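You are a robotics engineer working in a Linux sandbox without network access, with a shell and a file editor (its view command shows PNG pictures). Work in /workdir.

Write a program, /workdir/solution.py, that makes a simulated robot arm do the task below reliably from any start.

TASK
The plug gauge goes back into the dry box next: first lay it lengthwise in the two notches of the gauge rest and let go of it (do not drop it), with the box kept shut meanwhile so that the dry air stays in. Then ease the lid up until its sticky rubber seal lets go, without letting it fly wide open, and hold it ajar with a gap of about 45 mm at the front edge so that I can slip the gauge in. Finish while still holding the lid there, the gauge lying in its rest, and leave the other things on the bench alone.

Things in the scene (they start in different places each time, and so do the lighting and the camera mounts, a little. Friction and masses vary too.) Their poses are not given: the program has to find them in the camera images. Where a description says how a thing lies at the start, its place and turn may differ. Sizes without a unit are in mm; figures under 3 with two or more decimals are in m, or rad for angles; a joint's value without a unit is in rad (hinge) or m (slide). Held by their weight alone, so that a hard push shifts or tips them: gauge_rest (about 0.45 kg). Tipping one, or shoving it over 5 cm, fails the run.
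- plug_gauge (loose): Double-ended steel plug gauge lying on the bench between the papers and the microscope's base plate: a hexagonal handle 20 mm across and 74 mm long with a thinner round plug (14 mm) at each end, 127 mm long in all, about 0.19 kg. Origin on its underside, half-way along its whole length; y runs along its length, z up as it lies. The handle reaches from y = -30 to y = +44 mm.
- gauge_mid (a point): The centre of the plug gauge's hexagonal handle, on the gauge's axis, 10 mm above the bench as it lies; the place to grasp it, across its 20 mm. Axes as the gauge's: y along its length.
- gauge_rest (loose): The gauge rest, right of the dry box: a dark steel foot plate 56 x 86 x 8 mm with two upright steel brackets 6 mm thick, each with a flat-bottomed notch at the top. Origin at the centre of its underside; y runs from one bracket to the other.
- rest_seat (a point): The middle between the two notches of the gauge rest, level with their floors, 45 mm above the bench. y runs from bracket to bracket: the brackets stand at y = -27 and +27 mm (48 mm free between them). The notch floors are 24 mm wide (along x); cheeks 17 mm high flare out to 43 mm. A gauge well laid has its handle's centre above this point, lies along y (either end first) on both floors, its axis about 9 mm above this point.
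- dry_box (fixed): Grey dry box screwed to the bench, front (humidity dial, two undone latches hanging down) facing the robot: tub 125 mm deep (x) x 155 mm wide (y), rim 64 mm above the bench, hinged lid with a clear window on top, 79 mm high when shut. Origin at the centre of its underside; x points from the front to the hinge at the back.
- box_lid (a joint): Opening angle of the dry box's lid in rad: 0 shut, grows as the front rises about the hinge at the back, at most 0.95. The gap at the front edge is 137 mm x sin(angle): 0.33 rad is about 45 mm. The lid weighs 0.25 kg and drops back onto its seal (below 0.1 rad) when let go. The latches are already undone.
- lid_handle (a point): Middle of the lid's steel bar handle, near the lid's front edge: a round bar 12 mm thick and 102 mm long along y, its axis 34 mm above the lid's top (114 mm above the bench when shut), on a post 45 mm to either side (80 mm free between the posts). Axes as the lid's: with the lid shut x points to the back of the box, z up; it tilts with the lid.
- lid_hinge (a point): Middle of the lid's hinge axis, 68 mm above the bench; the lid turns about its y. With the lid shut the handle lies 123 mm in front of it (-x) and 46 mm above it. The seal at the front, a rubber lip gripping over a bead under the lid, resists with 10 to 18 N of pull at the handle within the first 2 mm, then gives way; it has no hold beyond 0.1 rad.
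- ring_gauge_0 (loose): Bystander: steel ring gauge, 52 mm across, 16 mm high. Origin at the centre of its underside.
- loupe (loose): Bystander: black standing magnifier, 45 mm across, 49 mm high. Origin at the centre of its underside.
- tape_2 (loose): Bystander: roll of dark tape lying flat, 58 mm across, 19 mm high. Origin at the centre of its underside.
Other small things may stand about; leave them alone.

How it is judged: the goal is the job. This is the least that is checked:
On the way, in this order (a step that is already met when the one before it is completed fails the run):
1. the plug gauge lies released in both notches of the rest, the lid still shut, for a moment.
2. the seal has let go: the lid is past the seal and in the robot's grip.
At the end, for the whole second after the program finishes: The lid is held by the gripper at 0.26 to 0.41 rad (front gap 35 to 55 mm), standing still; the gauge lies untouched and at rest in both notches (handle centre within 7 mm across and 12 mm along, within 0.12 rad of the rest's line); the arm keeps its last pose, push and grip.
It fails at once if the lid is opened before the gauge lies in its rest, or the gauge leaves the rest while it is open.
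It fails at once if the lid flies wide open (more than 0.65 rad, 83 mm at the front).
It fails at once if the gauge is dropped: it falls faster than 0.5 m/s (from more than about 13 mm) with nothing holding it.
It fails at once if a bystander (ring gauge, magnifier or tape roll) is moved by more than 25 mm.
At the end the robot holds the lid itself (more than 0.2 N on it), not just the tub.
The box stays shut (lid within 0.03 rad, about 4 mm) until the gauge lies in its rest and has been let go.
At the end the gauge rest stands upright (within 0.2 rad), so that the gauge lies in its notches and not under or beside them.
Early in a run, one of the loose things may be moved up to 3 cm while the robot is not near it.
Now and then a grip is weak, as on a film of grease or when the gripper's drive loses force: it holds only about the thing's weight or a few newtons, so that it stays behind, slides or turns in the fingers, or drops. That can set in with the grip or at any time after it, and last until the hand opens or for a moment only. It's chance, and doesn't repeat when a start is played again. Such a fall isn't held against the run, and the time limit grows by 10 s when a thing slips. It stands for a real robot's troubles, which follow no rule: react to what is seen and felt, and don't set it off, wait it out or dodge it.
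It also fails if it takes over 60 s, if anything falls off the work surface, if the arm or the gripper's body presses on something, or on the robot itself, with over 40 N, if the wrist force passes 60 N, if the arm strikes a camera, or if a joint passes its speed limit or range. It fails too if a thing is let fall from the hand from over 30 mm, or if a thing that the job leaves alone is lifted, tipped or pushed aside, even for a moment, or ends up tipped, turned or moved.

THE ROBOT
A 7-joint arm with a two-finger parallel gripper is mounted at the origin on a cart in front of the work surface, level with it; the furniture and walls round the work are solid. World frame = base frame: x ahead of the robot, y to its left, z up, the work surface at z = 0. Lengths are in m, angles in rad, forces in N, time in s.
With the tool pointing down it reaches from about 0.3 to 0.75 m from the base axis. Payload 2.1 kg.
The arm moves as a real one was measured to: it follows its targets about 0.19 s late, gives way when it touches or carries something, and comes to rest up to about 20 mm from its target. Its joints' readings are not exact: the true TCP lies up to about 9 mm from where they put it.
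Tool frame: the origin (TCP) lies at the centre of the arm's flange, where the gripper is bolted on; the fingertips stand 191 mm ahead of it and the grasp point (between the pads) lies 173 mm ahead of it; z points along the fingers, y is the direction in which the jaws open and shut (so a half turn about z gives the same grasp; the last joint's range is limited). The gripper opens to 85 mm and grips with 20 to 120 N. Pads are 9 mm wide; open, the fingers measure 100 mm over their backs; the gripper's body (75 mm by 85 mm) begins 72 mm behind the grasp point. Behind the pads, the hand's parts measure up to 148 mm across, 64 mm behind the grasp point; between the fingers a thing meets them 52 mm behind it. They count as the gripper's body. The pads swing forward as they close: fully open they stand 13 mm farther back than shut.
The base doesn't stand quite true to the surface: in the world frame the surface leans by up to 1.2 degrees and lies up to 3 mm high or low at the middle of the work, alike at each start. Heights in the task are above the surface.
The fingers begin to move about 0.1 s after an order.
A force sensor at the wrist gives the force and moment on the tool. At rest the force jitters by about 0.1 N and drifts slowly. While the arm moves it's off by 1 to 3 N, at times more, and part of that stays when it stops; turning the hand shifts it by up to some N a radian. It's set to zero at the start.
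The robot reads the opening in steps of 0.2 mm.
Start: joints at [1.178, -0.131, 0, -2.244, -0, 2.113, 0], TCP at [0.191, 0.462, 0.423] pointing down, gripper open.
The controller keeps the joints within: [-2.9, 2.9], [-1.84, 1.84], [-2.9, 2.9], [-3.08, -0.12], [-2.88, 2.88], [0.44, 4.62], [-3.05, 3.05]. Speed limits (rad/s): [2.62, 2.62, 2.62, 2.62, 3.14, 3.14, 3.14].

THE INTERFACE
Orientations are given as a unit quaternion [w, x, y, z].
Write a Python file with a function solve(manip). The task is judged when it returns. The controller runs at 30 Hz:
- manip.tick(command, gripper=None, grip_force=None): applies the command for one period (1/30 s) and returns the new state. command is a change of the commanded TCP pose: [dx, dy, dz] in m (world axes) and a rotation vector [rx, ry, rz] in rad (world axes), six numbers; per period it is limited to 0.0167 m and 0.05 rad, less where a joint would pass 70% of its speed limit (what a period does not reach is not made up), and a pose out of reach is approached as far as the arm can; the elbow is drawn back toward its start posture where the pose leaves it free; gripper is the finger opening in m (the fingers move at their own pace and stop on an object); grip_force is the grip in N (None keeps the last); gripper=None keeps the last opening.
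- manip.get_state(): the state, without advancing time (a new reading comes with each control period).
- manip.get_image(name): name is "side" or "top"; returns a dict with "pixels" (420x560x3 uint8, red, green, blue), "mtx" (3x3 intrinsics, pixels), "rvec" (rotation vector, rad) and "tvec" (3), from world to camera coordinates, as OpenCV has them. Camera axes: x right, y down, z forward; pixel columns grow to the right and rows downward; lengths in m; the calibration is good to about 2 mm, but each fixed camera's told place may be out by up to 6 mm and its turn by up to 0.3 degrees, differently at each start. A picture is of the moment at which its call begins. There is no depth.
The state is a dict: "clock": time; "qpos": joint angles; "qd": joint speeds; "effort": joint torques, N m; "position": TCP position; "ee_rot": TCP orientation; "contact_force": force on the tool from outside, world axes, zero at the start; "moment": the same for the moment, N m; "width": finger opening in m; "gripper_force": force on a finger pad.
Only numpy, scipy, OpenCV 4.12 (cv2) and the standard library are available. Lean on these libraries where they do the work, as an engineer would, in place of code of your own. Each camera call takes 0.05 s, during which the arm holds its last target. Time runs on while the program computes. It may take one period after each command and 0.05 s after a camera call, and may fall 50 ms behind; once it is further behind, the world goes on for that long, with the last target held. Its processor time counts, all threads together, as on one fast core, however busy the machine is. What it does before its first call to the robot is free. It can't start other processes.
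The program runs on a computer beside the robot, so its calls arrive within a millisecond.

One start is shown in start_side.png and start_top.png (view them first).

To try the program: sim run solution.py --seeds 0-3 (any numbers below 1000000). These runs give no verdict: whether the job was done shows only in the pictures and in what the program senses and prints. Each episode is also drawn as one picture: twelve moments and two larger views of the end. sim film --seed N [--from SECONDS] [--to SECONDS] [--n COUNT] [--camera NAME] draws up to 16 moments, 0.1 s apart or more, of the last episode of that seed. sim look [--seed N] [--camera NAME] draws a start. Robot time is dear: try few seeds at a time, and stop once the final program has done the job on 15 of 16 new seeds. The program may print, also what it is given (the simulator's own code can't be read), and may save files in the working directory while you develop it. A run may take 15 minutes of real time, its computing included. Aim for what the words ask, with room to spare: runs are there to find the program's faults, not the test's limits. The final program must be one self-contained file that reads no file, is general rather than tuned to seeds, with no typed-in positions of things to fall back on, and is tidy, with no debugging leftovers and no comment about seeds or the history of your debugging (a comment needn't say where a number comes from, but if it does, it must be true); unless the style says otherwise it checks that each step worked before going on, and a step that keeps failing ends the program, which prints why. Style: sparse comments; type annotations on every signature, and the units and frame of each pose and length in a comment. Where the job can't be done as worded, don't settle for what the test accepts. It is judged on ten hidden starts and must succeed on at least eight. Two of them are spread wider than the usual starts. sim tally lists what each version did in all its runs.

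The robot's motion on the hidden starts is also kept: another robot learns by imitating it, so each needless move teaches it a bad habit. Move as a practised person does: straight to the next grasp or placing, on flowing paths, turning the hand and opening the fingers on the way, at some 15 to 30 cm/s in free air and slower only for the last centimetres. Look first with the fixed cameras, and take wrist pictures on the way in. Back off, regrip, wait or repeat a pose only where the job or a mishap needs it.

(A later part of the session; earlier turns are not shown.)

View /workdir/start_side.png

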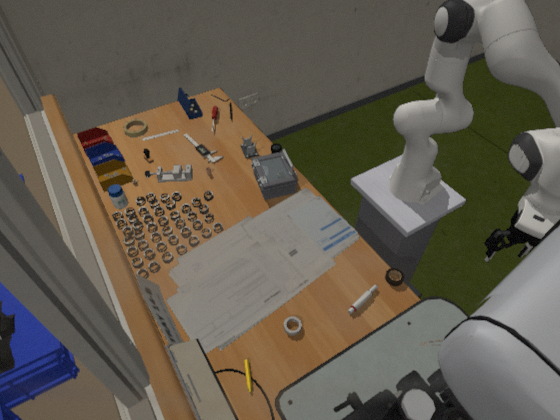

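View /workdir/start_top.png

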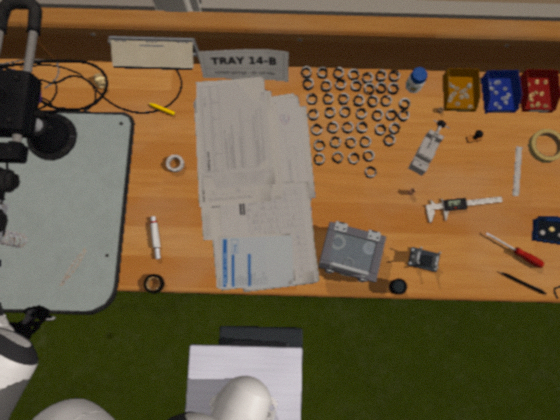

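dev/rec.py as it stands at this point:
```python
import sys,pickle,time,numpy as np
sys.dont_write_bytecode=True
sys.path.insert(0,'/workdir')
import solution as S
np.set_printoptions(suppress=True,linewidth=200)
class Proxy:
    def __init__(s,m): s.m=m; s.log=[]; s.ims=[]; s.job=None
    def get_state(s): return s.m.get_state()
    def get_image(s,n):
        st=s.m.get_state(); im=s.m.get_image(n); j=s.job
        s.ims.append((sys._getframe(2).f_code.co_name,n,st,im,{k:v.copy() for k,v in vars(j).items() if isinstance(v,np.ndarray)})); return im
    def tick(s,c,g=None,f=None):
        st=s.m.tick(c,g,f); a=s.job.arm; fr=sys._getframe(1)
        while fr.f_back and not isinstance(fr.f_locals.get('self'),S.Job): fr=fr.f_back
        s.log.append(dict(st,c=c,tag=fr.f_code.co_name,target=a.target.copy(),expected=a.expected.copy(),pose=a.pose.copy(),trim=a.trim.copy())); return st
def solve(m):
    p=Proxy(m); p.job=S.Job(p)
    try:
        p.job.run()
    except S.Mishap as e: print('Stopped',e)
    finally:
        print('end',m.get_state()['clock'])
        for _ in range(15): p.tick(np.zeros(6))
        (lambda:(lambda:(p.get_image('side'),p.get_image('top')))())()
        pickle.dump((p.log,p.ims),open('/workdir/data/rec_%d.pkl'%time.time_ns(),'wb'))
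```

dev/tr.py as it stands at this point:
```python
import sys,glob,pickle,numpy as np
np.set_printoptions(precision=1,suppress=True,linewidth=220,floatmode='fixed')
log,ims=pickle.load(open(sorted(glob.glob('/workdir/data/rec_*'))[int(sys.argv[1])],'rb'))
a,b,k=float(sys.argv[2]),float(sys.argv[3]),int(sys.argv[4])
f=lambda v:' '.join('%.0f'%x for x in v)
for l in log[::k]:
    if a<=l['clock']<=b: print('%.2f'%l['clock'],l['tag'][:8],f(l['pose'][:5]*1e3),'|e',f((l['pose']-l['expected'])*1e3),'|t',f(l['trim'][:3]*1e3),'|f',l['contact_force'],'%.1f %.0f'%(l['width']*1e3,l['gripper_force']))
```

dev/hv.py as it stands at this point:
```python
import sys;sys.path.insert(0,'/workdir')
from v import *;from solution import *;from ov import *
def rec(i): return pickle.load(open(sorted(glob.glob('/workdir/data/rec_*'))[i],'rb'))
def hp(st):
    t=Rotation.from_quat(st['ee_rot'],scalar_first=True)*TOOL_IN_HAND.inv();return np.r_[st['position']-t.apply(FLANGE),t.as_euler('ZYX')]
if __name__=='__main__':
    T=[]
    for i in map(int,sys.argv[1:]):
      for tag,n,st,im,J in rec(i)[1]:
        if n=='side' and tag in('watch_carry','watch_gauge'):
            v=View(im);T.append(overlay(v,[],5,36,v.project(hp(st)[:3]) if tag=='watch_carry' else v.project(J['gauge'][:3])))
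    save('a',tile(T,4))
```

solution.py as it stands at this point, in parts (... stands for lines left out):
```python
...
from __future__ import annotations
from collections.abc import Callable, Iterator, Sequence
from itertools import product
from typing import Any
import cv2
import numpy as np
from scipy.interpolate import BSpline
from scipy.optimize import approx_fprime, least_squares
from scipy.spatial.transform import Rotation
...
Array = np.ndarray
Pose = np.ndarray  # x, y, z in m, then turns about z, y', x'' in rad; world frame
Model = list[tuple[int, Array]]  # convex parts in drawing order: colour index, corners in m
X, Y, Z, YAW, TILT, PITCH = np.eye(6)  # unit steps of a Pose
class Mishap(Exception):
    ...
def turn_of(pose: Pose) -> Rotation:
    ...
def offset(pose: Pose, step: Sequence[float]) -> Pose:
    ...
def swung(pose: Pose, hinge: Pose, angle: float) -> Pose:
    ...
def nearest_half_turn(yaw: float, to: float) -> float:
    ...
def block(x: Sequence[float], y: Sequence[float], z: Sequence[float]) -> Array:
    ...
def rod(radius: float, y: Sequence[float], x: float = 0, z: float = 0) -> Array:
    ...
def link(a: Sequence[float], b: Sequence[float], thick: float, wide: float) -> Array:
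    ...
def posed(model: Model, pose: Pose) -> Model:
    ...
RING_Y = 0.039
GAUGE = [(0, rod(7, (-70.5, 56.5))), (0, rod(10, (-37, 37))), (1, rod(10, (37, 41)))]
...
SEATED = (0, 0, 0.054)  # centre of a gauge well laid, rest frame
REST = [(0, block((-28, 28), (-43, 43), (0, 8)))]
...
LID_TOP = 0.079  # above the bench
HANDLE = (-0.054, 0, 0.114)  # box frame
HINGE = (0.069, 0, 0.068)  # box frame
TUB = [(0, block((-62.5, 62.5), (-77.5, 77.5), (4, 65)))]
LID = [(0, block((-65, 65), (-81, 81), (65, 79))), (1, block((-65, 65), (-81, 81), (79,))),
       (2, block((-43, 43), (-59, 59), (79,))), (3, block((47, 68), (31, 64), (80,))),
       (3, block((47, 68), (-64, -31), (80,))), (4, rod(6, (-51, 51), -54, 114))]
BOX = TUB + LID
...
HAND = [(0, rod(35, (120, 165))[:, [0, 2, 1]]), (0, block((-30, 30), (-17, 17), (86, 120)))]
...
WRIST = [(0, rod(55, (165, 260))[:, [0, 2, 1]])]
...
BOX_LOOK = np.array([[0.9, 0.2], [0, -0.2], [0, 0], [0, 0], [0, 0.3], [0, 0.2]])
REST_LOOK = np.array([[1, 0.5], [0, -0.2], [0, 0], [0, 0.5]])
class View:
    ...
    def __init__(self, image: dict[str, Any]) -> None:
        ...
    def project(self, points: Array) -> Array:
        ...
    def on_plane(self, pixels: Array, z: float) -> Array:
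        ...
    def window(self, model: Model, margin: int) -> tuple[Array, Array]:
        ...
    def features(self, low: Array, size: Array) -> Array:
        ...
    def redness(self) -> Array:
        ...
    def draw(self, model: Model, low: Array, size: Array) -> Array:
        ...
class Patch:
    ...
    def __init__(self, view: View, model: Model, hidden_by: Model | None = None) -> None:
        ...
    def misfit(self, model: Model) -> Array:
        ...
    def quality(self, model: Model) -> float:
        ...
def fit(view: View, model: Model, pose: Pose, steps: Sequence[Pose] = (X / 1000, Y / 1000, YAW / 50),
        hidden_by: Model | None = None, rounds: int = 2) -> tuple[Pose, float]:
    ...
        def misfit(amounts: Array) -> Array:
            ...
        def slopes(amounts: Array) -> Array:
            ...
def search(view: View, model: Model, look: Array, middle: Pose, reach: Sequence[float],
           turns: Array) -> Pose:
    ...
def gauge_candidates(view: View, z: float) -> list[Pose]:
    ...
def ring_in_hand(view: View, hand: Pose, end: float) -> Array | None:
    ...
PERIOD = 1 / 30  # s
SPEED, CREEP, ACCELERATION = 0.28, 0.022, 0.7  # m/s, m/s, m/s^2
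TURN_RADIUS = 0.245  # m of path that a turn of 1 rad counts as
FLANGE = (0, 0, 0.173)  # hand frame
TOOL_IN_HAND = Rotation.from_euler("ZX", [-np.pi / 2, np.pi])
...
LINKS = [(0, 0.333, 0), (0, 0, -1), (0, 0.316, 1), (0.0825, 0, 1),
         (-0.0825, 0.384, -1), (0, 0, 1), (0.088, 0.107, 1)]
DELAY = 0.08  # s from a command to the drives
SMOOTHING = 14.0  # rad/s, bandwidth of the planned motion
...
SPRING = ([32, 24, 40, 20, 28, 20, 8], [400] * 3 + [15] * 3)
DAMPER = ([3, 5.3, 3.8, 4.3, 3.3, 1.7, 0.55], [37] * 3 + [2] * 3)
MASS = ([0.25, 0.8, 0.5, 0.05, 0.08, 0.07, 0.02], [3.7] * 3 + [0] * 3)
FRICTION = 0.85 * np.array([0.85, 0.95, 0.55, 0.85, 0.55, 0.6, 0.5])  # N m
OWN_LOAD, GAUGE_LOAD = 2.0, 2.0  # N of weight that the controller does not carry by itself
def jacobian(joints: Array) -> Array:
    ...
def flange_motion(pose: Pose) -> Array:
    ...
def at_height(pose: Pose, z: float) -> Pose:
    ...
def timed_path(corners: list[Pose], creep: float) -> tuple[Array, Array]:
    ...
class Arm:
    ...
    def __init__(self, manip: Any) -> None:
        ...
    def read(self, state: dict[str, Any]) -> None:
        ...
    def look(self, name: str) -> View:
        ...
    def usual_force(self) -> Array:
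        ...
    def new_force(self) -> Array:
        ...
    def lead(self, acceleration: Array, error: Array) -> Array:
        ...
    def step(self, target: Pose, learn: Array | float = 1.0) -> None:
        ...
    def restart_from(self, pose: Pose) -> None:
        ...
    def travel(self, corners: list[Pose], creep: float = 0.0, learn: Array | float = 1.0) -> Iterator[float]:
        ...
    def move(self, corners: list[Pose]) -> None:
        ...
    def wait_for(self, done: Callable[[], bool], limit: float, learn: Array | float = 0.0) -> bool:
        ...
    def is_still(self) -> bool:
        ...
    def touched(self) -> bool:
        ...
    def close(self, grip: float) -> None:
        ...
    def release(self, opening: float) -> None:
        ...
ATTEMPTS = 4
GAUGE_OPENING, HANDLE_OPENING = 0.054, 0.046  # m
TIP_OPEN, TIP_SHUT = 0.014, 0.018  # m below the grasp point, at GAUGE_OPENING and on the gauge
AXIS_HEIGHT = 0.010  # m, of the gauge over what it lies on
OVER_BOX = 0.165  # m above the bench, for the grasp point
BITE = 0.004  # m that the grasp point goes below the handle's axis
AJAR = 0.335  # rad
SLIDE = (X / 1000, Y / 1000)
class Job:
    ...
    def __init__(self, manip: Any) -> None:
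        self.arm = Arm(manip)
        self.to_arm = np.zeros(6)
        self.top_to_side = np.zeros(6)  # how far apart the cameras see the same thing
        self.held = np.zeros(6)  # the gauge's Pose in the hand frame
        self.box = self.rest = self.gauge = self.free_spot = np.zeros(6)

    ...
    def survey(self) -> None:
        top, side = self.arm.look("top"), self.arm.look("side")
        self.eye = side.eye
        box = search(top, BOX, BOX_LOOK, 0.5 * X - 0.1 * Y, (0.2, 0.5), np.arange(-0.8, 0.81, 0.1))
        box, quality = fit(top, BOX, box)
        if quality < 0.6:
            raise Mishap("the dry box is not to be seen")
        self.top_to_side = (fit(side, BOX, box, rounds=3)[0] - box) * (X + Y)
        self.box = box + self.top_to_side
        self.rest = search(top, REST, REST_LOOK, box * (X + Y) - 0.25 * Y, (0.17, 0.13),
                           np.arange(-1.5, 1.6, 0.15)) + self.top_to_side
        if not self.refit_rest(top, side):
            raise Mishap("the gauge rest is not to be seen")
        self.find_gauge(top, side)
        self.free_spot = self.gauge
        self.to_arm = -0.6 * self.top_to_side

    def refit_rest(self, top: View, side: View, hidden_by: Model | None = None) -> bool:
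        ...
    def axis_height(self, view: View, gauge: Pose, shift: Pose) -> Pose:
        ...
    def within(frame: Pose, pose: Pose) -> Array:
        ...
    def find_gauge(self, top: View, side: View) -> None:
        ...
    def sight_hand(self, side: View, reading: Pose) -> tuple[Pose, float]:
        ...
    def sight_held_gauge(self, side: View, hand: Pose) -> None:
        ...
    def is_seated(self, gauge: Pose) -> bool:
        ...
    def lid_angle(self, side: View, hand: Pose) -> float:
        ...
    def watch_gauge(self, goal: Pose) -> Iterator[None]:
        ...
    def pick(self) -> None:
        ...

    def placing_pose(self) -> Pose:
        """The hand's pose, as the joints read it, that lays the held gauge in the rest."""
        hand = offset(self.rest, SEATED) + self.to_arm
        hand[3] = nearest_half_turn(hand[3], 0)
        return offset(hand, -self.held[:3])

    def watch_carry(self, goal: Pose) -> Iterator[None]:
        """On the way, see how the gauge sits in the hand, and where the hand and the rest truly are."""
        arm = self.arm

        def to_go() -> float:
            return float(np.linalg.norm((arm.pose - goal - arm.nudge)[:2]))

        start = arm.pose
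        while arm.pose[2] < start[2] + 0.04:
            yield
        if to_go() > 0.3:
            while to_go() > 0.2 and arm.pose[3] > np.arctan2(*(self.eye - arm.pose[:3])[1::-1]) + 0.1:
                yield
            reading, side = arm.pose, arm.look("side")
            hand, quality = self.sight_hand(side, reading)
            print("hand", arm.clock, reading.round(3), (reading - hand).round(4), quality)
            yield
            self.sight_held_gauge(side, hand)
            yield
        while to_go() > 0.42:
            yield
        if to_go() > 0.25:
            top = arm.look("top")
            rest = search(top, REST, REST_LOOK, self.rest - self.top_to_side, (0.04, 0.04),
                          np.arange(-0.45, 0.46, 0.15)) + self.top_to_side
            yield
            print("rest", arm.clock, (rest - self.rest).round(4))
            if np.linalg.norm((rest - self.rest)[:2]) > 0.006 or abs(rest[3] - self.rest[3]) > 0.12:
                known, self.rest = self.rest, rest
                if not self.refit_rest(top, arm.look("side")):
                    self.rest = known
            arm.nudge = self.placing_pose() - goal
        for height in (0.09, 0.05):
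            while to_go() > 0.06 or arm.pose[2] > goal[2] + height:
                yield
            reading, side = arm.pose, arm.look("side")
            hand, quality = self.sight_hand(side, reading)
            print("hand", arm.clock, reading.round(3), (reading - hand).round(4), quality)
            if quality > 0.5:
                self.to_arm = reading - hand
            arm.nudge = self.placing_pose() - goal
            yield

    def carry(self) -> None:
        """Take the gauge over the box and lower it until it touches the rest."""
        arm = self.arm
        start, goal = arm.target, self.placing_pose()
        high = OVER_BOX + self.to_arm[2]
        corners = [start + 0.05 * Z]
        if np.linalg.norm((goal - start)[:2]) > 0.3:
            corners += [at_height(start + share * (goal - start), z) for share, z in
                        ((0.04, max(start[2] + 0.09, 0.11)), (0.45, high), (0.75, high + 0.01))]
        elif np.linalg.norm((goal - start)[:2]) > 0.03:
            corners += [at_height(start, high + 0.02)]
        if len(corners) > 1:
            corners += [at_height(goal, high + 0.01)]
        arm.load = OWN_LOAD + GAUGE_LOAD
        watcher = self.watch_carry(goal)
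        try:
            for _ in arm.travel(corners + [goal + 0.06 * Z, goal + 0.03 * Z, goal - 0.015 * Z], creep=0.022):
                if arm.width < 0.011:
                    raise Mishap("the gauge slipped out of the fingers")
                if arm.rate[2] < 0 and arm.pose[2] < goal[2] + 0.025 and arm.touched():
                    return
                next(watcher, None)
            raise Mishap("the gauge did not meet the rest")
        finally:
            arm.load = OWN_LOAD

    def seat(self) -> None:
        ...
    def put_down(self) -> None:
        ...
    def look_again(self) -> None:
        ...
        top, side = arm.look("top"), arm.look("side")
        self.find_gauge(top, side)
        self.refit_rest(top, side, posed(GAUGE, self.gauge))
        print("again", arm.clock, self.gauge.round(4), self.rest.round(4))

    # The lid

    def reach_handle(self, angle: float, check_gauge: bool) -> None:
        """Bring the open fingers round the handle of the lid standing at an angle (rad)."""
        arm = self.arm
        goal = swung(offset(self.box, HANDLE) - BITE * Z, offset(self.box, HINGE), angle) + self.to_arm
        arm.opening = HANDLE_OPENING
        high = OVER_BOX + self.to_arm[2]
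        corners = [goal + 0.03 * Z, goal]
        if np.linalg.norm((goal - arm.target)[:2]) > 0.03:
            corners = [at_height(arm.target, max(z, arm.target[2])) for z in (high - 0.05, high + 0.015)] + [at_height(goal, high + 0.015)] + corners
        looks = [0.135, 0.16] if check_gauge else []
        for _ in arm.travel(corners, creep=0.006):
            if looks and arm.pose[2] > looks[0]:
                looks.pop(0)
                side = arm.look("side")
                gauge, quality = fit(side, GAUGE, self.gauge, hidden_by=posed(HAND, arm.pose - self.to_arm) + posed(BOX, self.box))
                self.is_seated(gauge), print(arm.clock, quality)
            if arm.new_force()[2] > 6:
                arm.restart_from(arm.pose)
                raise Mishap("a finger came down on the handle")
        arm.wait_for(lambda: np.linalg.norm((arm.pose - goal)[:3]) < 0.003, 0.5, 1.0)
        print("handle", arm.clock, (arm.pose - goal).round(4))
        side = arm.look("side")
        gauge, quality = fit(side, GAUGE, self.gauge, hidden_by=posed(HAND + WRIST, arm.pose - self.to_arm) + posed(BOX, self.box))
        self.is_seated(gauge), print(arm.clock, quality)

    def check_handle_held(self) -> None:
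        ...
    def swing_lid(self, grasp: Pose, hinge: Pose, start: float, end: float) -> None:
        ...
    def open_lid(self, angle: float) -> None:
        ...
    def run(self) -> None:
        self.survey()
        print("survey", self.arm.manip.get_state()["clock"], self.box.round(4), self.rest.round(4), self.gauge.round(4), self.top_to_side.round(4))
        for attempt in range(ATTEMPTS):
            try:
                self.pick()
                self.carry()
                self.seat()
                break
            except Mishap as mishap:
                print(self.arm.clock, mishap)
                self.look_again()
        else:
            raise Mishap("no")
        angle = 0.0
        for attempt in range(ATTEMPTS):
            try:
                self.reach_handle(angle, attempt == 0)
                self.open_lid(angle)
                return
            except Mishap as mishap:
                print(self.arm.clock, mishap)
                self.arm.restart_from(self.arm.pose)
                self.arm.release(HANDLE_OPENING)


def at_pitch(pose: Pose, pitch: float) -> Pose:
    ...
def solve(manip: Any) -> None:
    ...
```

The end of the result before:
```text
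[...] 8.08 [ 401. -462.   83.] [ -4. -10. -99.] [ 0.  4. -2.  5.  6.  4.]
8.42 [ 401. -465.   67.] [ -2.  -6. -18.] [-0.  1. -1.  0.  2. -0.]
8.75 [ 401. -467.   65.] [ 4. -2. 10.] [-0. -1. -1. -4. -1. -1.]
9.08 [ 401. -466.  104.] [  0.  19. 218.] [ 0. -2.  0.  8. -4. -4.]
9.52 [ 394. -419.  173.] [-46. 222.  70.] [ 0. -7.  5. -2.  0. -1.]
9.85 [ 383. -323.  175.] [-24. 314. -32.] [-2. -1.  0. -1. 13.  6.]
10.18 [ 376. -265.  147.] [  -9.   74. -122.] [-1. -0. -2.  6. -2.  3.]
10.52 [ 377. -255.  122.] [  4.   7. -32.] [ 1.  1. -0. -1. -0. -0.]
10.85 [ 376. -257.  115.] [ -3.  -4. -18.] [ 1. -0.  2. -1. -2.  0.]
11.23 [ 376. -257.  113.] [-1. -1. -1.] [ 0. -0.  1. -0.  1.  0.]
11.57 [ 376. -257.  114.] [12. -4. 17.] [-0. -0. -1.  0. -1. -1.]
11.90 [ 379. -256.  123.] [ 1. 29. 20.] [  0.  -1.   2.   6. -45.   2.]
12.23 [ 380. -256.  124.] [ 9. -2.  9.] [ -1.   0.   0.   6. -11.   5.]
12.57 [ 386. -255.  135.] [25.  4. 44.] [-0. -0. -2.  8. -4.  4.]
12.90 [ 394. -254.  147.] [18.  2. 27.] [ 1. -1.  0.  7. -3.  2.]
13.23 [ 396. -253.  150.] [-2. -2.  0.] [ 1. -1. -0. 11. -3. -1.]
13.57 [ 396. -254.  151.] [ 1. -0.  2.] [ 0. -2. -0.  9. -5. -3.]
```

```bash
cd /workdir; time sim run dev/rec.py --seeds 0-2; python3 dev/tr.py -1 0 60 4
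```

```text
seed 0: ran (16.85 s, 1.45 s of it while the program computed)
  peaks (forces smoothed over 0.04 s; joint_speed as a share of its limit): {'wrist_N': 13.03, 'joint_speed': 0.42}
  printed:
    survey 1.4417 [ 0.4519 -0.363   0.     -0.2459  0.      0.    ] [ 0.4527 -0.5369  0.      0.2131  0.      0.    ] [0.5052 0.2133 0.01   4.5742 0.     0.    ] [-0.0014  0.0093  0.      0.      0.      0.    ]
    touch 4.4167 [ 0.5065  0.2081  0.0207  1.4309 -0.0002 -0.0022] 0.006702859512988891 [-0.00055608 -0.00035974 -0.0060668   0.00174085  0.00022323  0.00223604]
    closed 5.0833 [ 0.5078  0.2091  0.0257  1.4324 -0.0094 -0.0017] 0.018422
    hand 6.5833 [ 0.491 -0.024  0.149  1.049 -0.005  0.002] [ 0.0052 -0.0055  0.0037  0.      0.      0.    ] 0.683501066092464
    ring 0.063 [0.003 0.019 0.063]
    held [ 0.     -0.0039 -0.009   3.1416  0.      0.    ] [ 0.     -0.0427 -0.0132] -0.09802400305091975
    rest 7.05 [ 0.    -0.003  0.    -0.     0.     0.   ]
    hand 8.5167 [ 0.45  -0.53   0.153  0.236  0.008  0.   ] [-0.0012 -0.0143  0.0037  0.      0.      0.    ] 0.7494149955811114
    hand 8.7667 [ 0.449 -0.538  0.112  0.224  0.009  0.003] [-0.0008 -0.0156  0.0037  0.      0.      0.    ] 0.7448303500876361
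    seat 9.5167 [ 0.0008  0.0003  0.0013 -0.0031 -0.0041  0.0006] [-0.4  0.8  3.5]
    seated? [0.0025 0.0004 0.     0.013 ]
    10.3833 0.7308048176937532
    seated? [ 0.0021  0.0014  0.     -0.0041]
    10.5 0.759365281154383
    handle 12.0167 [ 0.0006  0.0013  0.0022  0.0048 -0.0013  0.0011]
    seated? [ 0.001  -0.0005  0.     -0.0119]
    12.0167 0.8211235857155599
    seal 13.4 0.04877885182930725 0.025160089091360922
    ajar 14.9 [ 0.0193 -0.0064  0.0375 -0.0035  0.3325  0.004 ] [-0.0008 -0.0014 -0.0006 -0.0035 -0.0025  0.004 ] [-0.6  0.2 -2.3]
    lid [138. 135. 132. 129. 124. 121. 117. 114. 110. 108. 106. 104. 103. 104. 104. 104. 105. 106. 107. 109. 112. 114. 116. 119.]
    0.30000000000000004
    end 14.95
seed 1: ran (17.1 s, 1.35 s of it while the program computed)
  peaks (forces smoothed over 0.04 s; joint_speed as a share of its limit): {'wrist_N': 13.26, 'joint_speed': 0.36}
  printed:
    survey 1.45 [ 0.4304 -0.2497  0.      0.2273  0.      0.    ] [ 0.4033 -0.4715  0.     -0.0811  0.      0.    ] [0.5327 0.2169 0.01   0.3639 0.     0.    ] [ 0.0033 -0.0099  0.      0.      0.      0.    ]
    touch 4.3833 [ 0.5308  0.2232  0.0209  3.5099  0.0017 -0.0011] 0.006932565795474284 [-0.00006756 -0.00040228 -0.00552081 -0.00441838 -0.00171251  0.00114359]
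    closed 5.05 [ 0.5326  0.2252  0.0256  3.5021  0.0075 -0.0085] 0.018573000000000003
    hand 7.7833 [ 0.444 -0.24   0.177  1.1   -0.001 -0.002] [ 0.002  -0.0045  0.0039  0.      0.      0.    ] 0.72744788062278
    ring 0.057 [0.006 0.006 0.057]
    held [ 0.      0.0086 -0.0086  3.1416  0.      0.    ] [ 0.     -0.0303 -0.0062] 0.07969766998704612
    hand 8.8667 [ 0.401 -0.457  0.155 -0.034  0.004  0.002] [ 0.0034 -0.001   0.0039  0.      0.      0.    ] 0.7585145764726535
    hand 9.1167 [ 0.4   -0.466  0.114 -0.076  0.006  0.   ] [ 0.0035 -0.0009  0.0039  0.      0.      0.    ] 0.7571574325281403
    seat 9.8667 [ 0.0004  0.0004  0.001  -0.0065 -0.0031  0.0009] [-0.4  0.2  2.4]
    seated? [0.0013 0.0017 0.     0.0101]
    10.7333 0.7606932011561127
    seated? [0.0014 0.0017 0.     0.0098]
    10.85 0.770733486887253
    handle 12.3667 [-0.0001 -0.0006  0.0028  0.0017 -0.0018  0.0006]
    seated? [0.0013 0.0013 0.     0.0227]
    12.3667 0.7998875702890771
    seal 13.65 0.047014904452080106 0.0218893537993184
    ajar 15.15 [ 0.0203  0.0033  0.0377 -0.0006  0.3324 -0.0015] [ 0.0002 -0.0014 -0.0004 -0.0006 -0.0026 -0.0015] [ 1.  -1.4 -0.7]
    lid [128. 124. 120. 115. 111. 106. 103.  99.  95.  90.  87.  84.  80.  78.  76.  76.  77.  79.  81.  84.  86.  90.  92.  94.]
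    0.375
    end 15.2
seed 2: ran (16.55 s, 1.23 s of it while the program computed)
  peaks (forces smoothed over 0.04 s; joint_speed as a share of its limit): {'wrist_N': 13.31, 'joint_speed': 0.39}
  printed:
    survey 1.2833 [ 0.4996 -0.2685  0.     -0.2035  0.      0.    ] [ 0.512  -0.4472  0.     -0.416   0.      0.    ] [0.5872 0.3197 0.01   4.7176 0.     0.    ] [0.0083 0.0124 0.     0.     0.     0.    ]
    touch 4.2333 [ 0.5818  0.3134  0.0219  1.5728 -0.0059  0.0011] 0.0079430993128292 [ 0.00043601 -0.00107969 -0.00663987  0.00326027  0.00589476 -0.00112682]
    closed 4.9 [ 0.5844  0.3128  0.0269  1.574  -0.0042 -0.0045] 0.018422
    hand 6.3667 [ 0.561  0.088  0.149  0.995 -0.002  0.006] [-0.005  -0.0074  0.0049  0.      0.      0.    ] 0.6077050593641451
    ring 0.067 [0.005 0.012 0.067]
    held [ 0.      0.0015 -0.009   3.1416  0.      0.    ] [ 0.     -0.0372 -0.0136] -0.12317570670293299
    rest 6.9333 [ 0.01    0.0236  0.     -0.      0.      0.    ]
    hand 8.3833 [ 0.512 -0.42   0.157 -0.38   0.004 -0.002] [-0.0125 -0.0191  0.0049  0.      0.      0.    ] 0.7285695979427069
    hand 8.6333 [ 0.512 -0.429  0.116 -0.402  0.006 -0.003] [-0.0125 -0.019   0.0049  0.      0.      0.    ] 0.7664413004891215
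    seat 8.85 [ 0.0039  0.0077  0.0243  0.0006  0.0031 -0.0015] [-1.5  1.7  9. ]
    seated? [0.0028 0.0032 0.     0.0259]
    10.15 0.67500454019756
    seated? [0.002  0.0017 0.     0.0069]
    10.2667 0.684197877840164
    handle 11.75 [ 0.0005  0.001   0.0026 -0.0003 -0.0013  0.0006]
    seated? [ 0.0006  0.0035  0.     -0.0088]
    11.75 0.6706760871926118
    seal 13.1 0.042144045708299945 0.02485576497942422
    ajar 14.6 [ 0.0206 -0.0061  0.0367  0.004   0.3296 -0.001 ] [ 0.0004 -0.002  -0.0014  0.004  -0.0054 -0.001 ] [ 0.3 -0.3 -2.2]
    lid [113. 112. 112. 111. 111. 110. 109. 107. 106. 105. 103. 101. 100. 100.  99.  98.  99. 101. 104. 106. 109. 112. 115. 119.]
    0.375
    end 14.65
seed 0 drawn, picture: /workdir/pics/film_38_0.png
seed 1 drawn, picture: /workdir/pics/film_38_1.png
seed 2 drawn, picture: /workdir/pics/film_38_2.png
3 run
1.32 pick 191 461 248 2749 0 |e 0 0 0 0 0 0 |t 0 0 0 |f [-0.2  0.0  0.1] 85.5 0
1.45 pick 191 461 248 2749 -0 |e -0 0 0 1 -0 -0 |t 0 -0 -0 |f [-0.4  0.1 -0.6] 77.0 0
1.58 pick 194 461 248 2741 -1 |e -0 1 1 3 -1 -2 |t 0 -0 -0 |f [-1.0  1.0  0.3] 56.9 0
1.72 pick 205 458 246 2710 -3 |e 0 2 2 1 -3 -6 |t 0 -0 -1 |f [-0.9 -0.3 -0.7] 54.1 0
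1.85 pick 225 450 239 2645 -5 |e -0 2 1 -1 -5 -7 |t 0 -1 -1 |f [-0.6  0.3 -0.4] 54.1 0
1.98 pick 255 439 230 2556 -7 |e 0 2 1 -3 -7 -6 |t 0 -1 -1 |f [-1.8  0.6 -0.6] 54.1 0
2.12 pick 286 425 220 2458 -6 |e -1 -0 -0 -4 -7 -4 |t 0 -1 -1 |f [-0.5  0.3 -1.0] 54.1 0
2.25 pick 320 412 211 2358 -3 |e -1 -0 0 -2 -3 -3 |t 0 -1 -1 |f [-1.7 -1.3  0.3] 54.1 0
2.38 pick 353 399 202 2259 0 |e -1 -1 1 -1 -0 -3 |t 0 -1 -1 |f [-2.5 -0.9 -0.0] 54.1 0
2.62 pick 411 377 185 2089 1 |e -2 0 2 7 1 -2 |t 1 -1 -1 |f [ 0.7 -1.1  0.0] 54.1 0
2.75 pick 434 369 177 2014 2 |e -13 5 4 33 2 1 |t 1 -1 -1 |f [-3.3  1.2 -1.2] 54.1 0
2.88 pick 470 357 168 1893 -2 |e -11 6 6 11 -2 -2 |t 2 -1 -2 |f [-3.0  0.4  0.0] 54.1 0
3.02 pick 511 339 154 1783 -1 |e -2 1 4 -2 -1 -3 |t 3 -2 -2 |f [-0.3 -1.7  0.4] 54.1 0
3.20 pick 554 321 127 1668 4 |e 3 -4 2 -2 4 -1 |t 2 -1 -2 |f [-1.4 -1.8  1.2] 54.1 0
3.33 pick 571 315 103 1615 5 |e 2 -3 2 -2 5 -1 |t 2 -1 -2 |f [ 0.1 -2.1  0.9] 54.1 0
3.47 pick 579 311 74 1592 8 |e 2 -3 0 2 8 -3 |t 2 -0 -3 |f [-2.3 -0.7 -0.1] 54.1 0
3.60 pick 582 310 50 1587 10 |e 1 -3 -2 6 10 -3 |t 1 0 -2 |f [-1.7 -1.1 -0.3] 54.1 0
3.73 pick 583 309 36 1581 10 |e 1 -3 -3 3 10 -4 |t 1 2 -1 |f [-1.8 -1.6 -0.3] 54.1 0
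3.87 pick 583 310 29 1580 7 |e 1 -2 -2 3 7 -3 |t 1 3 -0 |f [-1.6 -1.0  0.5] 54.1 0
4.00 pick 583 312 26 1577 2 |e 0 -1 -0 1 2 -2 |t 1 3 0 |f [-1.2 -0.6  0.2] 54.1 0
4.13 pick 582 313 24 1574 -3 |e -0 0 1 -2 -3 -0 |t 1 3 -0 |f [-1.7 -1.2  0.4] 54.1 0
4.27 pick 582 313 22 1573 -6 |e -0 1 0 -3 -6 1 |t 1 3 -1 |f [-1.2 -0.9  0.7] 54.1 0
4.40 pick 582 314 22 1570 -6 |e 0 1 0 -6 -6 0 |t 1 2 -1 |f [-1.2 -0.9  0.1] 54.1 0
4.53 pick 583 314 23 1572 -5 |e 0 1 -1 -4 -5 -1 |t 1 2 -1 |f [-1.8 -0.8  0.3] 54.1 0
4.67 pick 583 314 24 1573 -4 |e 1 1 -3 -3 -4 -2 |t 1 2 -1 |f [-4.0 -5.6 10.4] 40.8 6
4.80 pick 584 312 26 1573 -3 |e 2 -0 -1 -3 -3 -4 |t 1 2 -1 |f [-2.1 -0.6  4.2] 20.7 6
4.93 carry 584 313 27 1574 -4 |e 2 0 -1 -2 -4 -4 |t 0 2 -0 |f [-1.7 -1.2 -1.7] 18.4 51
5.07 carry 584 313 27 1574 -4 |e 2 1 -1 -2 -4 -4 |t -0 1 0 |f [-1.7 -1.1 -2.3] 18.4 51
5.20 carry 583 313 29 1575 -3 |e 1 1 -2 -1 -3 -2 |t -1 1 1 |f [-1.5 -0.9 -3.8] 18.4 51
5.33 carry 583 313 41 1572 -1 |e 1 1 -2 -1 -1 -0 |t -1 1 1 |f [-1.7 -0.3 -3.9] 18.4 51
5.47 carry 584 308 63 1559 -0 |e 3 2 0 -1 -0 -1 |t -1 0 1 |f [-1.7 -0.2 -1.9] 18.4 51
5.60 carry 584 295 87 1522 -3 |e 4 3 3 -2 -3 -0 |t -2 0 1 |f [-2.1  2.2 -0.6] 18.4 51
5.73 carry 582 269 107 1455 -6 |e 5 2 4 -3 -6 -2 |t -2 -0 1 |f [-0.7 -1.1 -0.9] 18.4 51
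5.87 carry 579 235 120 1369 -7 |e 4 0 4 -4 -7 -1 |t -2 -0 0 |f [-2.6 -3.0 -1.6] 18.4 51
6.00 carry 574 198 129 1277 -5 |e 3 -2 3 -5 -5 4 |t -3 -0 0 |f [-2.4 -1.3 -2.0] 18.4 51
6.13 carry 569 161 136 1183 -4 |e 2 -2 2 -5 -4 7 |t -3 0 -0 |f [-2.5 -0.7 -1.9] 18.4 51
6.27 carry 565 125 143 1089 -2 |e 1 -2 1 -5 -2 7 |t -3 0 -0 |f [-2.4 -2.6 -1.6] 18.4 51
6.45 carry 561 88 149 995 -2 |e 1 -2 1 -4 -2 6 |t -3 0 -0 |f [-1.2 -0.7 -0.7] 18.4 51
6.58 carry 556 41 156 873 -5 |e 1 2 1 7 -5 4 |t -3 0 -0 |f [-1.6 -0.0 -2.6] 18.4 51
6.72 carry 553 5 160 773 -5 |e 1 2 0 2 -5 2 |t -3 0 -0 |f [-0.8  1.2 -3.7] 18.4 51
6.85 carry 549 -35 165 674 -5 |e 1 -0 0 -2 -5 2 |t -3 0 -0 |f [-1.8 -0.0 -0.9] 18.4 51
7.08 carry 540 -97 169 518 -5 |e -2 3 -1 11 -5 3 |t -3 0 -0 |f [-3.2  0.8 -1.2] 18.4 51
7.22 carry 536 -125 172 425 -2 |e -3 10 -1 14 -2 2 |t -3 -1 -0 |f [-2.7  1.4 -1.9] 18.4 51
7.35 carry 534 -162 176 321 -2 |e -2 4 1 4 -2 0 |t -3 -2 -0 |f [-4.5  0.6 -1.7] 18.4 51
7.48 carry 533 -198 179 221 -3 |e -3 -2 2 -2 -3 -1 |t -2 -2 -0 |f [-2.3 -0.1 -1.5] 18.4 51
7.62 carry 531 -232 180 124 -2 |e -3 -4 2 -4 -2 -1 |t -2 -1 -1 |f [-2.4  0.0 -0.4] 18.4 51
7.75 carry 529 -265 180 28 -1 |e -2 -3 2 -5 -1 -1 |t -2 -1 -1 |f [-2.9  1.1 -3.2] 18.4 51
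7.88 carry 527 -299 180 -68 -1 |e -1 -2 1 -5 -1 -1 |t -2 -1 -1 |f [-3.8 -0.3 -0.9] 18.4 51
8.02 carry 523 -336 179 -164 -0 |e -1 -2 1 -5 -0 -2 |t -2 -1 -1 |f [-3.1  1.4 -0.4] 18.4 51
8.15 carry 520 -372 177 -259 -0 |e -1 -2 2 -5 -0 -2 |t -2 -0 -1 |f [-2.6 -0.6 -0.4] 18.4 51
8.28 carry 516 -403 170 -335 -0 |e -2 -3 2 -3 -0 -3 |t -1 0 -2 |f [-3.6  0.0 -0.9] 18.4 51
8.47 carry 512 -420 157 -380 4 |e -4 -2 1 -0 4 -2 |t -1 0 -2 |f [-1.8 -0.5 -0.9] 18.4 51
8.60 carry 512 -428 129 -400 8 |e -4 -1 2 3 8 -2 |t 0 1 -2 |f [-1.9  1.2 -2.5] 18.4 51
8.78 carry 512 -431 97 -404 6 |e -2 0 -0 3 6 -3 |t 1 1 -2 |f [-3.4  2.9  6.5] 18.4 52
8.92 seat 512 -434 92 -409 1 |e 0 1 7 -1 1 -1 |t 1 1 -3 |f [-1.4  0.3  4.3] 18.4 52
9.05 seat 514 -438 91 -414 -15 |e 4 -1 12 -6 -15 -0 |t 1 1 -3 |f [ 0.7 -0.5  2.6] 18.4 51
9.18 seat 515 -440 87 -415 -20 |e 5 -2 10 -7 -20 0 |t 1 1 -3 |f [-1.4  1.2 -1.5] 19.9 24
9.32 seat 513 -439 76 -413 -7 |e 2 0 0 -5 -7 4 |t 1 1 -3 |f [-3.2  2.0  3.6] 19.8 23
9.45 seat 513 -440 72 -409 -3 |e 1 -1 -0 -1 -3 -0 |t 1 1 -3 |f [-2.5  1.1  0.6] 23.4 0
9.58 reach_ha 513 -440 71 -408 -1 |e 0 -0 -1 0 -1 1 |t 1 1 -3 |f [-2.7  1.2 -0.1] 43.2 0
9.72 reach_ha 512 -441 71 -408 0 |e -0 -1 -3 -0 0 3 |t 1 1 -2 |f [-2.6  1.3 -0.2] 46.1 0
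9.85 reach_ha 512 -441 75 -408 -1 |e -0 -1 -5 0 -1 1 |t 1 1 -1 |f [-2.7  1.4 -1.5] 46.1 0
9.98 reach_ha 513 -440 91 -407 -1 |e 0 -0 -6 1 -1 1 |t 1 1 -0 |f [-3.4  1.3 -0.6] 46.1 0
10.12 reach_ha 512 -437 121 -403 -1 |e 1 0 -4 1 -1 1 |t 1 1 1 |f [-2.7 -0.1 -0.5] 46.1 0
10.35 reach_ha 508 -425 160 -389 -3 |e 3 -1 3 -1 -3 1 |t 0 1 0 |f [-2.2  0.0  0.4] 46.1 0
10.48 reach_ha 495 -401 179 -360 -2 |e 5 -7 2 -10 -2 4 |t -0 2 0 |f [-3.2 -0.1  0.5] 46.1 0
10.62 reach_ha 479 -370 184 -322 5 |e 3 -6 1 -10 5 6 |t -0 2 0 |f [-2.0  1.2 -0.2] 46.1 0
10.75 reach_ha 463 -334 185 -276 5 |e 3 -2 2 -4 5 8 |t -1 3 -0 |f [-2.4  2.7  0.6] 46.1 0
10.88 reach_ha 450 -305 177 -238 3 |e 3 0 1 1 3 7 |t -1 3 -0 |f [-4.1  1.4  1.6] 46.1 0
11.02 reach_ha 441 -288 163 -218 1 |e 2 0 -1 -0 1 6 |t -2 3 -0 |f [-3.2  1.8  0.2] 46.1 0
11.15 reach_ha 435 -281 146 -212 1 |e -0 -1 -2 -5 1 5 |t -2 3 0 |f [-3.5  1.7 -0.5] 46.1 0
11.28 reach_ha 433 -278 134 -211 1 |e -2 -1 -2 -6 1 4 |t -1 3 1 |f [-3.8  1.6  0.2] 46.1 0
11.42 reach_ha 433 -276 129 -208 0 |e -1 0 -0 -4 0 2 |t -1 3 1 |f [-2.7  1.3  0.3] 46.1 0
11.55 reach_ha 434 -276 126 -206 -1 |e -1 1 2 -2 -1 2 |t -0 3 1 |f [-2.9  1.1  0.4] 46.1 0
11.68 reach_ha 434 -276 123 -204 -2 |e 0 1 2 -1 -2 1 |t -0 3 -0 |f [-3.2  0.8 -0.1] 46.1 0
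11.87 open_lid 435 -275 120 -204 -0 |e 0 1 1 0 -0 1 |t -0 2 -1 |f [-2.6  1.0  0.1] 46.1 0
12.00 open_lid 434 -275 120 -203 1 |e 0 1 1 0 1 1 |t -0 2 -1 |f [-2.8  1.0  0.2] 32.6 0
12.13 open_lid 435 -275 120 -202 1 |e 1 2 1 1 1 1 |t -0 2 -1 |f [ 8.0  1.0 -7.1] 12.7 5
12.27 open_lid 438 -275 120 -198 -7 |e 0 0 0 0 0 0 |t -0 2 -1 |f [-1.5  2.0  1.4] 8.5 63
12.40 open_lid 438 -275 120 -198 -7 |e 0 0 -0 0 -0 0 |t -0 2 -1 |f [-3.9  0.7  0.4] 8.5 63
12.53 open_lid 438 -275 121 -198 -7 |e -1 0 -2 0 0 0 |t -0 2 -1 |f [-3.3 -0.5 -2.8] 8.5 62
12.67 open_lid 438 -275 121 -196 -5 |e -2 0 -5 2 1 0 |t -0 2 -1 |f [-1.4 -1.9 -9.1] 8.5 62
12.80 open_lid 438 -275 121 -193 -2 |e -3 1 -10 5 1 -1 |t -0 2 -1 |f [ -1.1  -1.8 -11.5] 8.5 61
12.93 open_lid 438 -276 121 -192 4 |e -5 1 -14 6 5 0 |t -0 2 -1 |f [ -1.8  -2.3 -12.7] 8.5 61
13.07 open_lid 439 -276 123 -192 9 |e -5 1 -16 6 8 2 |t -0 2 -1 |f [-3.3 -0.5 -7.4] 8.5 62
13.20 swing_li 441 -276 129 -191 18 |e 1 -0 1 7 -37 3 |t 2 2 5 |f [-0.8 -1.6 -2.3] 8.5 62
13.33 swing_li 443 -277 132 -187 33 |e 2 -1 5 11 -22 0 |t 1 2 3 |f [-1.4 -0.5 -4.3] 8.5 62
13.47 swing_li 442 -277 132 -190 55 |e 1 -1 3 8 -8 -1 |t -0 2 2 |f [-3.5  0.7  2.4] 8.5 63
13.60 swing_li 442 -277 132 -192 82 |e 1 -1 0 6 -1 -2 |t -0 2 1 |f [-3.6 -0.3 -2.1] 8.5 62
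13.73 swing_li 443 -277 133 -192 117 |e -1 -1 -2 6 1 -2 |t -0 2 2 |f [-3.4  0.3 -1.4] 8.5 62
13.87 swing_li 446 -278 138 -192 157 |e -0 -1 -2 6 -0 -1 |t 0 2 2 |f [-2.8  0.1 -2.6] 8.5 62
14.00 swing_li 449 -279 144 -192 200 |e 0 -1 -1 6 -2 -0 |t 0 2 3 |f [-3.0 -0.4 -2.0] 8.5 62
14.13 swing_li 452 -280 149 -193 244 |e 0 -2 -1 5 -2 -1 |t 0 2 3 |f [-2.1  0.4 -1.4] 8.5 62
14.27 swing_li 455 -281 153 -194 282 |e 1 -2 -1 4 -2 -2 |t 1 2 3 |f [-2.8  0.6 -1.9] 8.5 62
14.40 swing_li 457 -281 156 -194 308 |e 1 -2 -1 4 -2 -3 |t 1 2 3 |f [-2.2 -0.4 -2.1] 8.5 62
14.53 swing_li 458 -281 157 -194 320 |e 1 -2 -1 4 -3 -2 |t 1 2 3 |f [-2.6  0.5 -2.3] 8.5 62
14.72 <module> 458 -282 157 -194 323 |e 1 -2 -1 4 -3 -1 |t 1 2 3 |f [-2.2  0.8 -2.1] 8.5 62
14.85 <module> 458 -282 157 -194 323 |e 1 -2 -1 4 -3 -1 |t 1 2 3 |f [-2.4  0.8 -2.0] 8.5 62
14.98 <module> 458 -282 157 -194 323 |e 1 -2 -1 4 -3 -1 |t 1 2 3 |f [-2.5  0.8 -1.9] 8.5 62
15.12 <module> 458 -282 157 -194 323 |e 1 -2 -1 4 -3 -1 |t 1 2 3 |f [-2.5  0.9 -2.0] 8.5 62

real	1m6.369s
user	0m0.031s
sys	0m0.008s
```

View /workdir/pics/film_38_2.png

```bash
cd /workdir/dev; cat > m.py <<'E'
from hv import *
log,ims=rec(int(sys.argv[1]));T=[]
for tag,n,st,im,J in ims:
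    v=View(im);print(tag,n,st['clock'],J['rest'][:4].round(4))
    if tag in('survey','watch_carry','reach_handle','<lambda>'):
        r=J['rest'] if J['rest'].any() else ims[2][4]['rest']
        r=r-(ims[2][4]['top_to_side'] if n=='top' else 0)
        a=overlay(v,posed(REST,r)[:1]+posed(REST,r)[2::4],7,26);cv2.putText(a,'%s %.1f'%(tag,st['clock']),(3,14),0,.5,(0,255,255));T.append(a)
save('a',tile(T,4))
E
python3 m.py -1
```

View /workdir/pics/a.png

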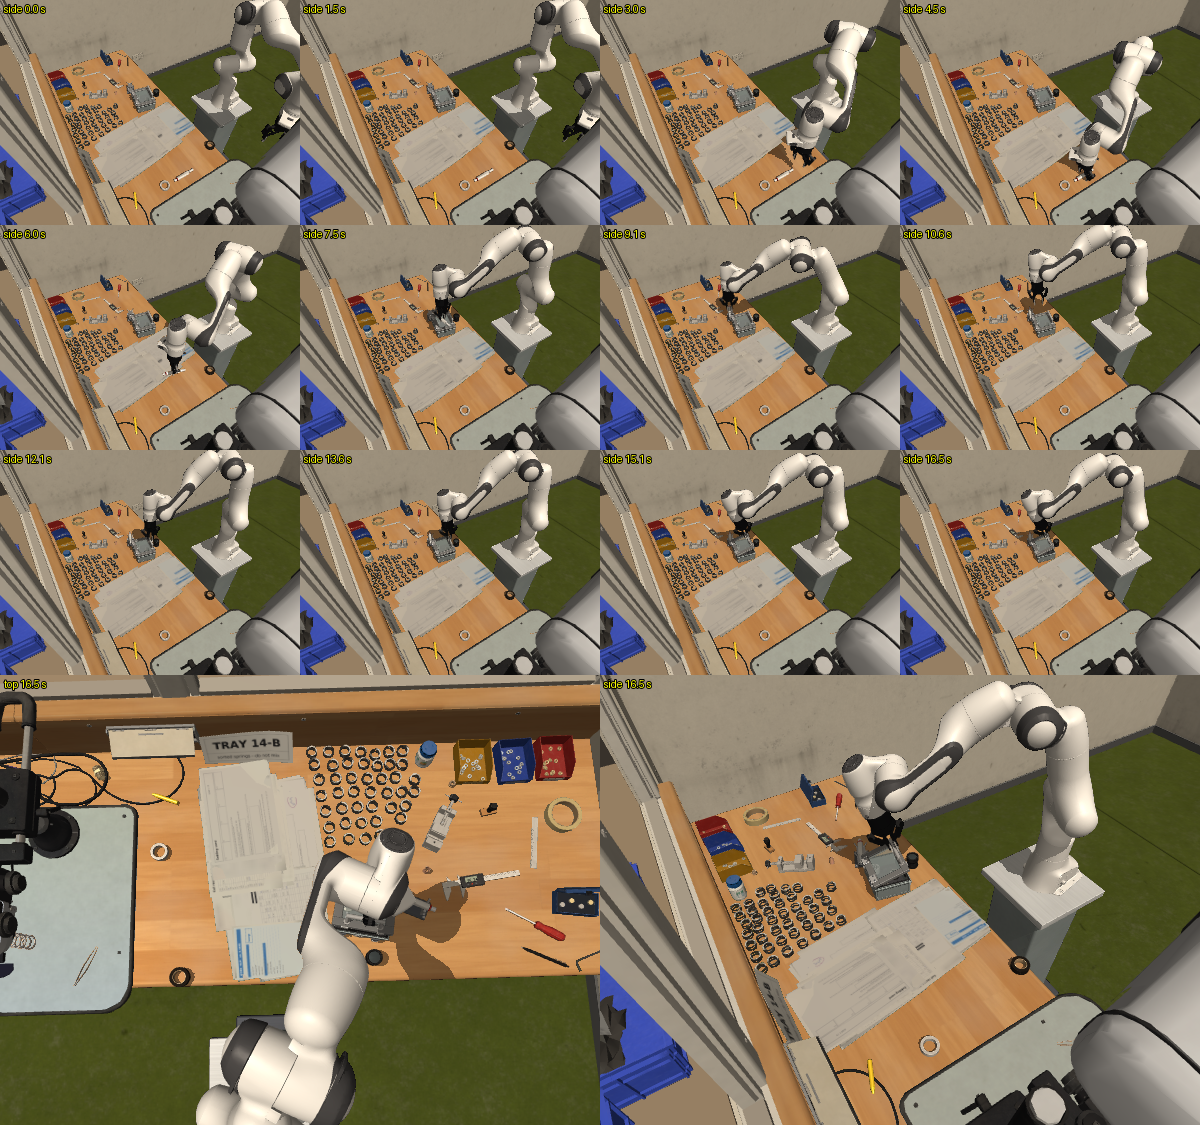

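```text
survey top 0.0 [0. 0. 0. 0.]
survey side 0.05 [0. 0. 0. 0.]
watch_gauge side 2.45 [ 0.512  -0.4472  0.     -0.416 ]
watch_gauge side 3.0167 [ 0.512  -0.4472  0.     -0.416 ]
watch_carry side 6.3667 [ 0.512  -0.4472  0.     -0.416 ]
watch_carry top 6.85 [ 0.512  -0.4472  0.     -0.416 ]
watch_carry side 6.9333 [ 0.522  -0.4235  0.     -0.416 ]
watch_carry side 8.3833 [ 0.521  -0.4205  0.     -0.4081]
watch_carry side 8.6333 [ 0.521  -0.4205  0.     -0.4081]
reach_handle side 10.15 [ 0.521  -0.4205  0.     -0.4081]
reach_handle side 10.2667 [ 0.521  -0.4205  0.     -0.4081]
reach_handle side 11.75 [ 0.521  -0.4205  0.     -0.4081]
open_lid side 14.6 [ 0.521  -0.4205  0.     -0.4081]
<lambda> side 15.15 [ 0.521  -0.4205  0.     -0.4081]
<lambda> top 15.2 [ 0.521  -0.4205  0.     -0.4081]
```

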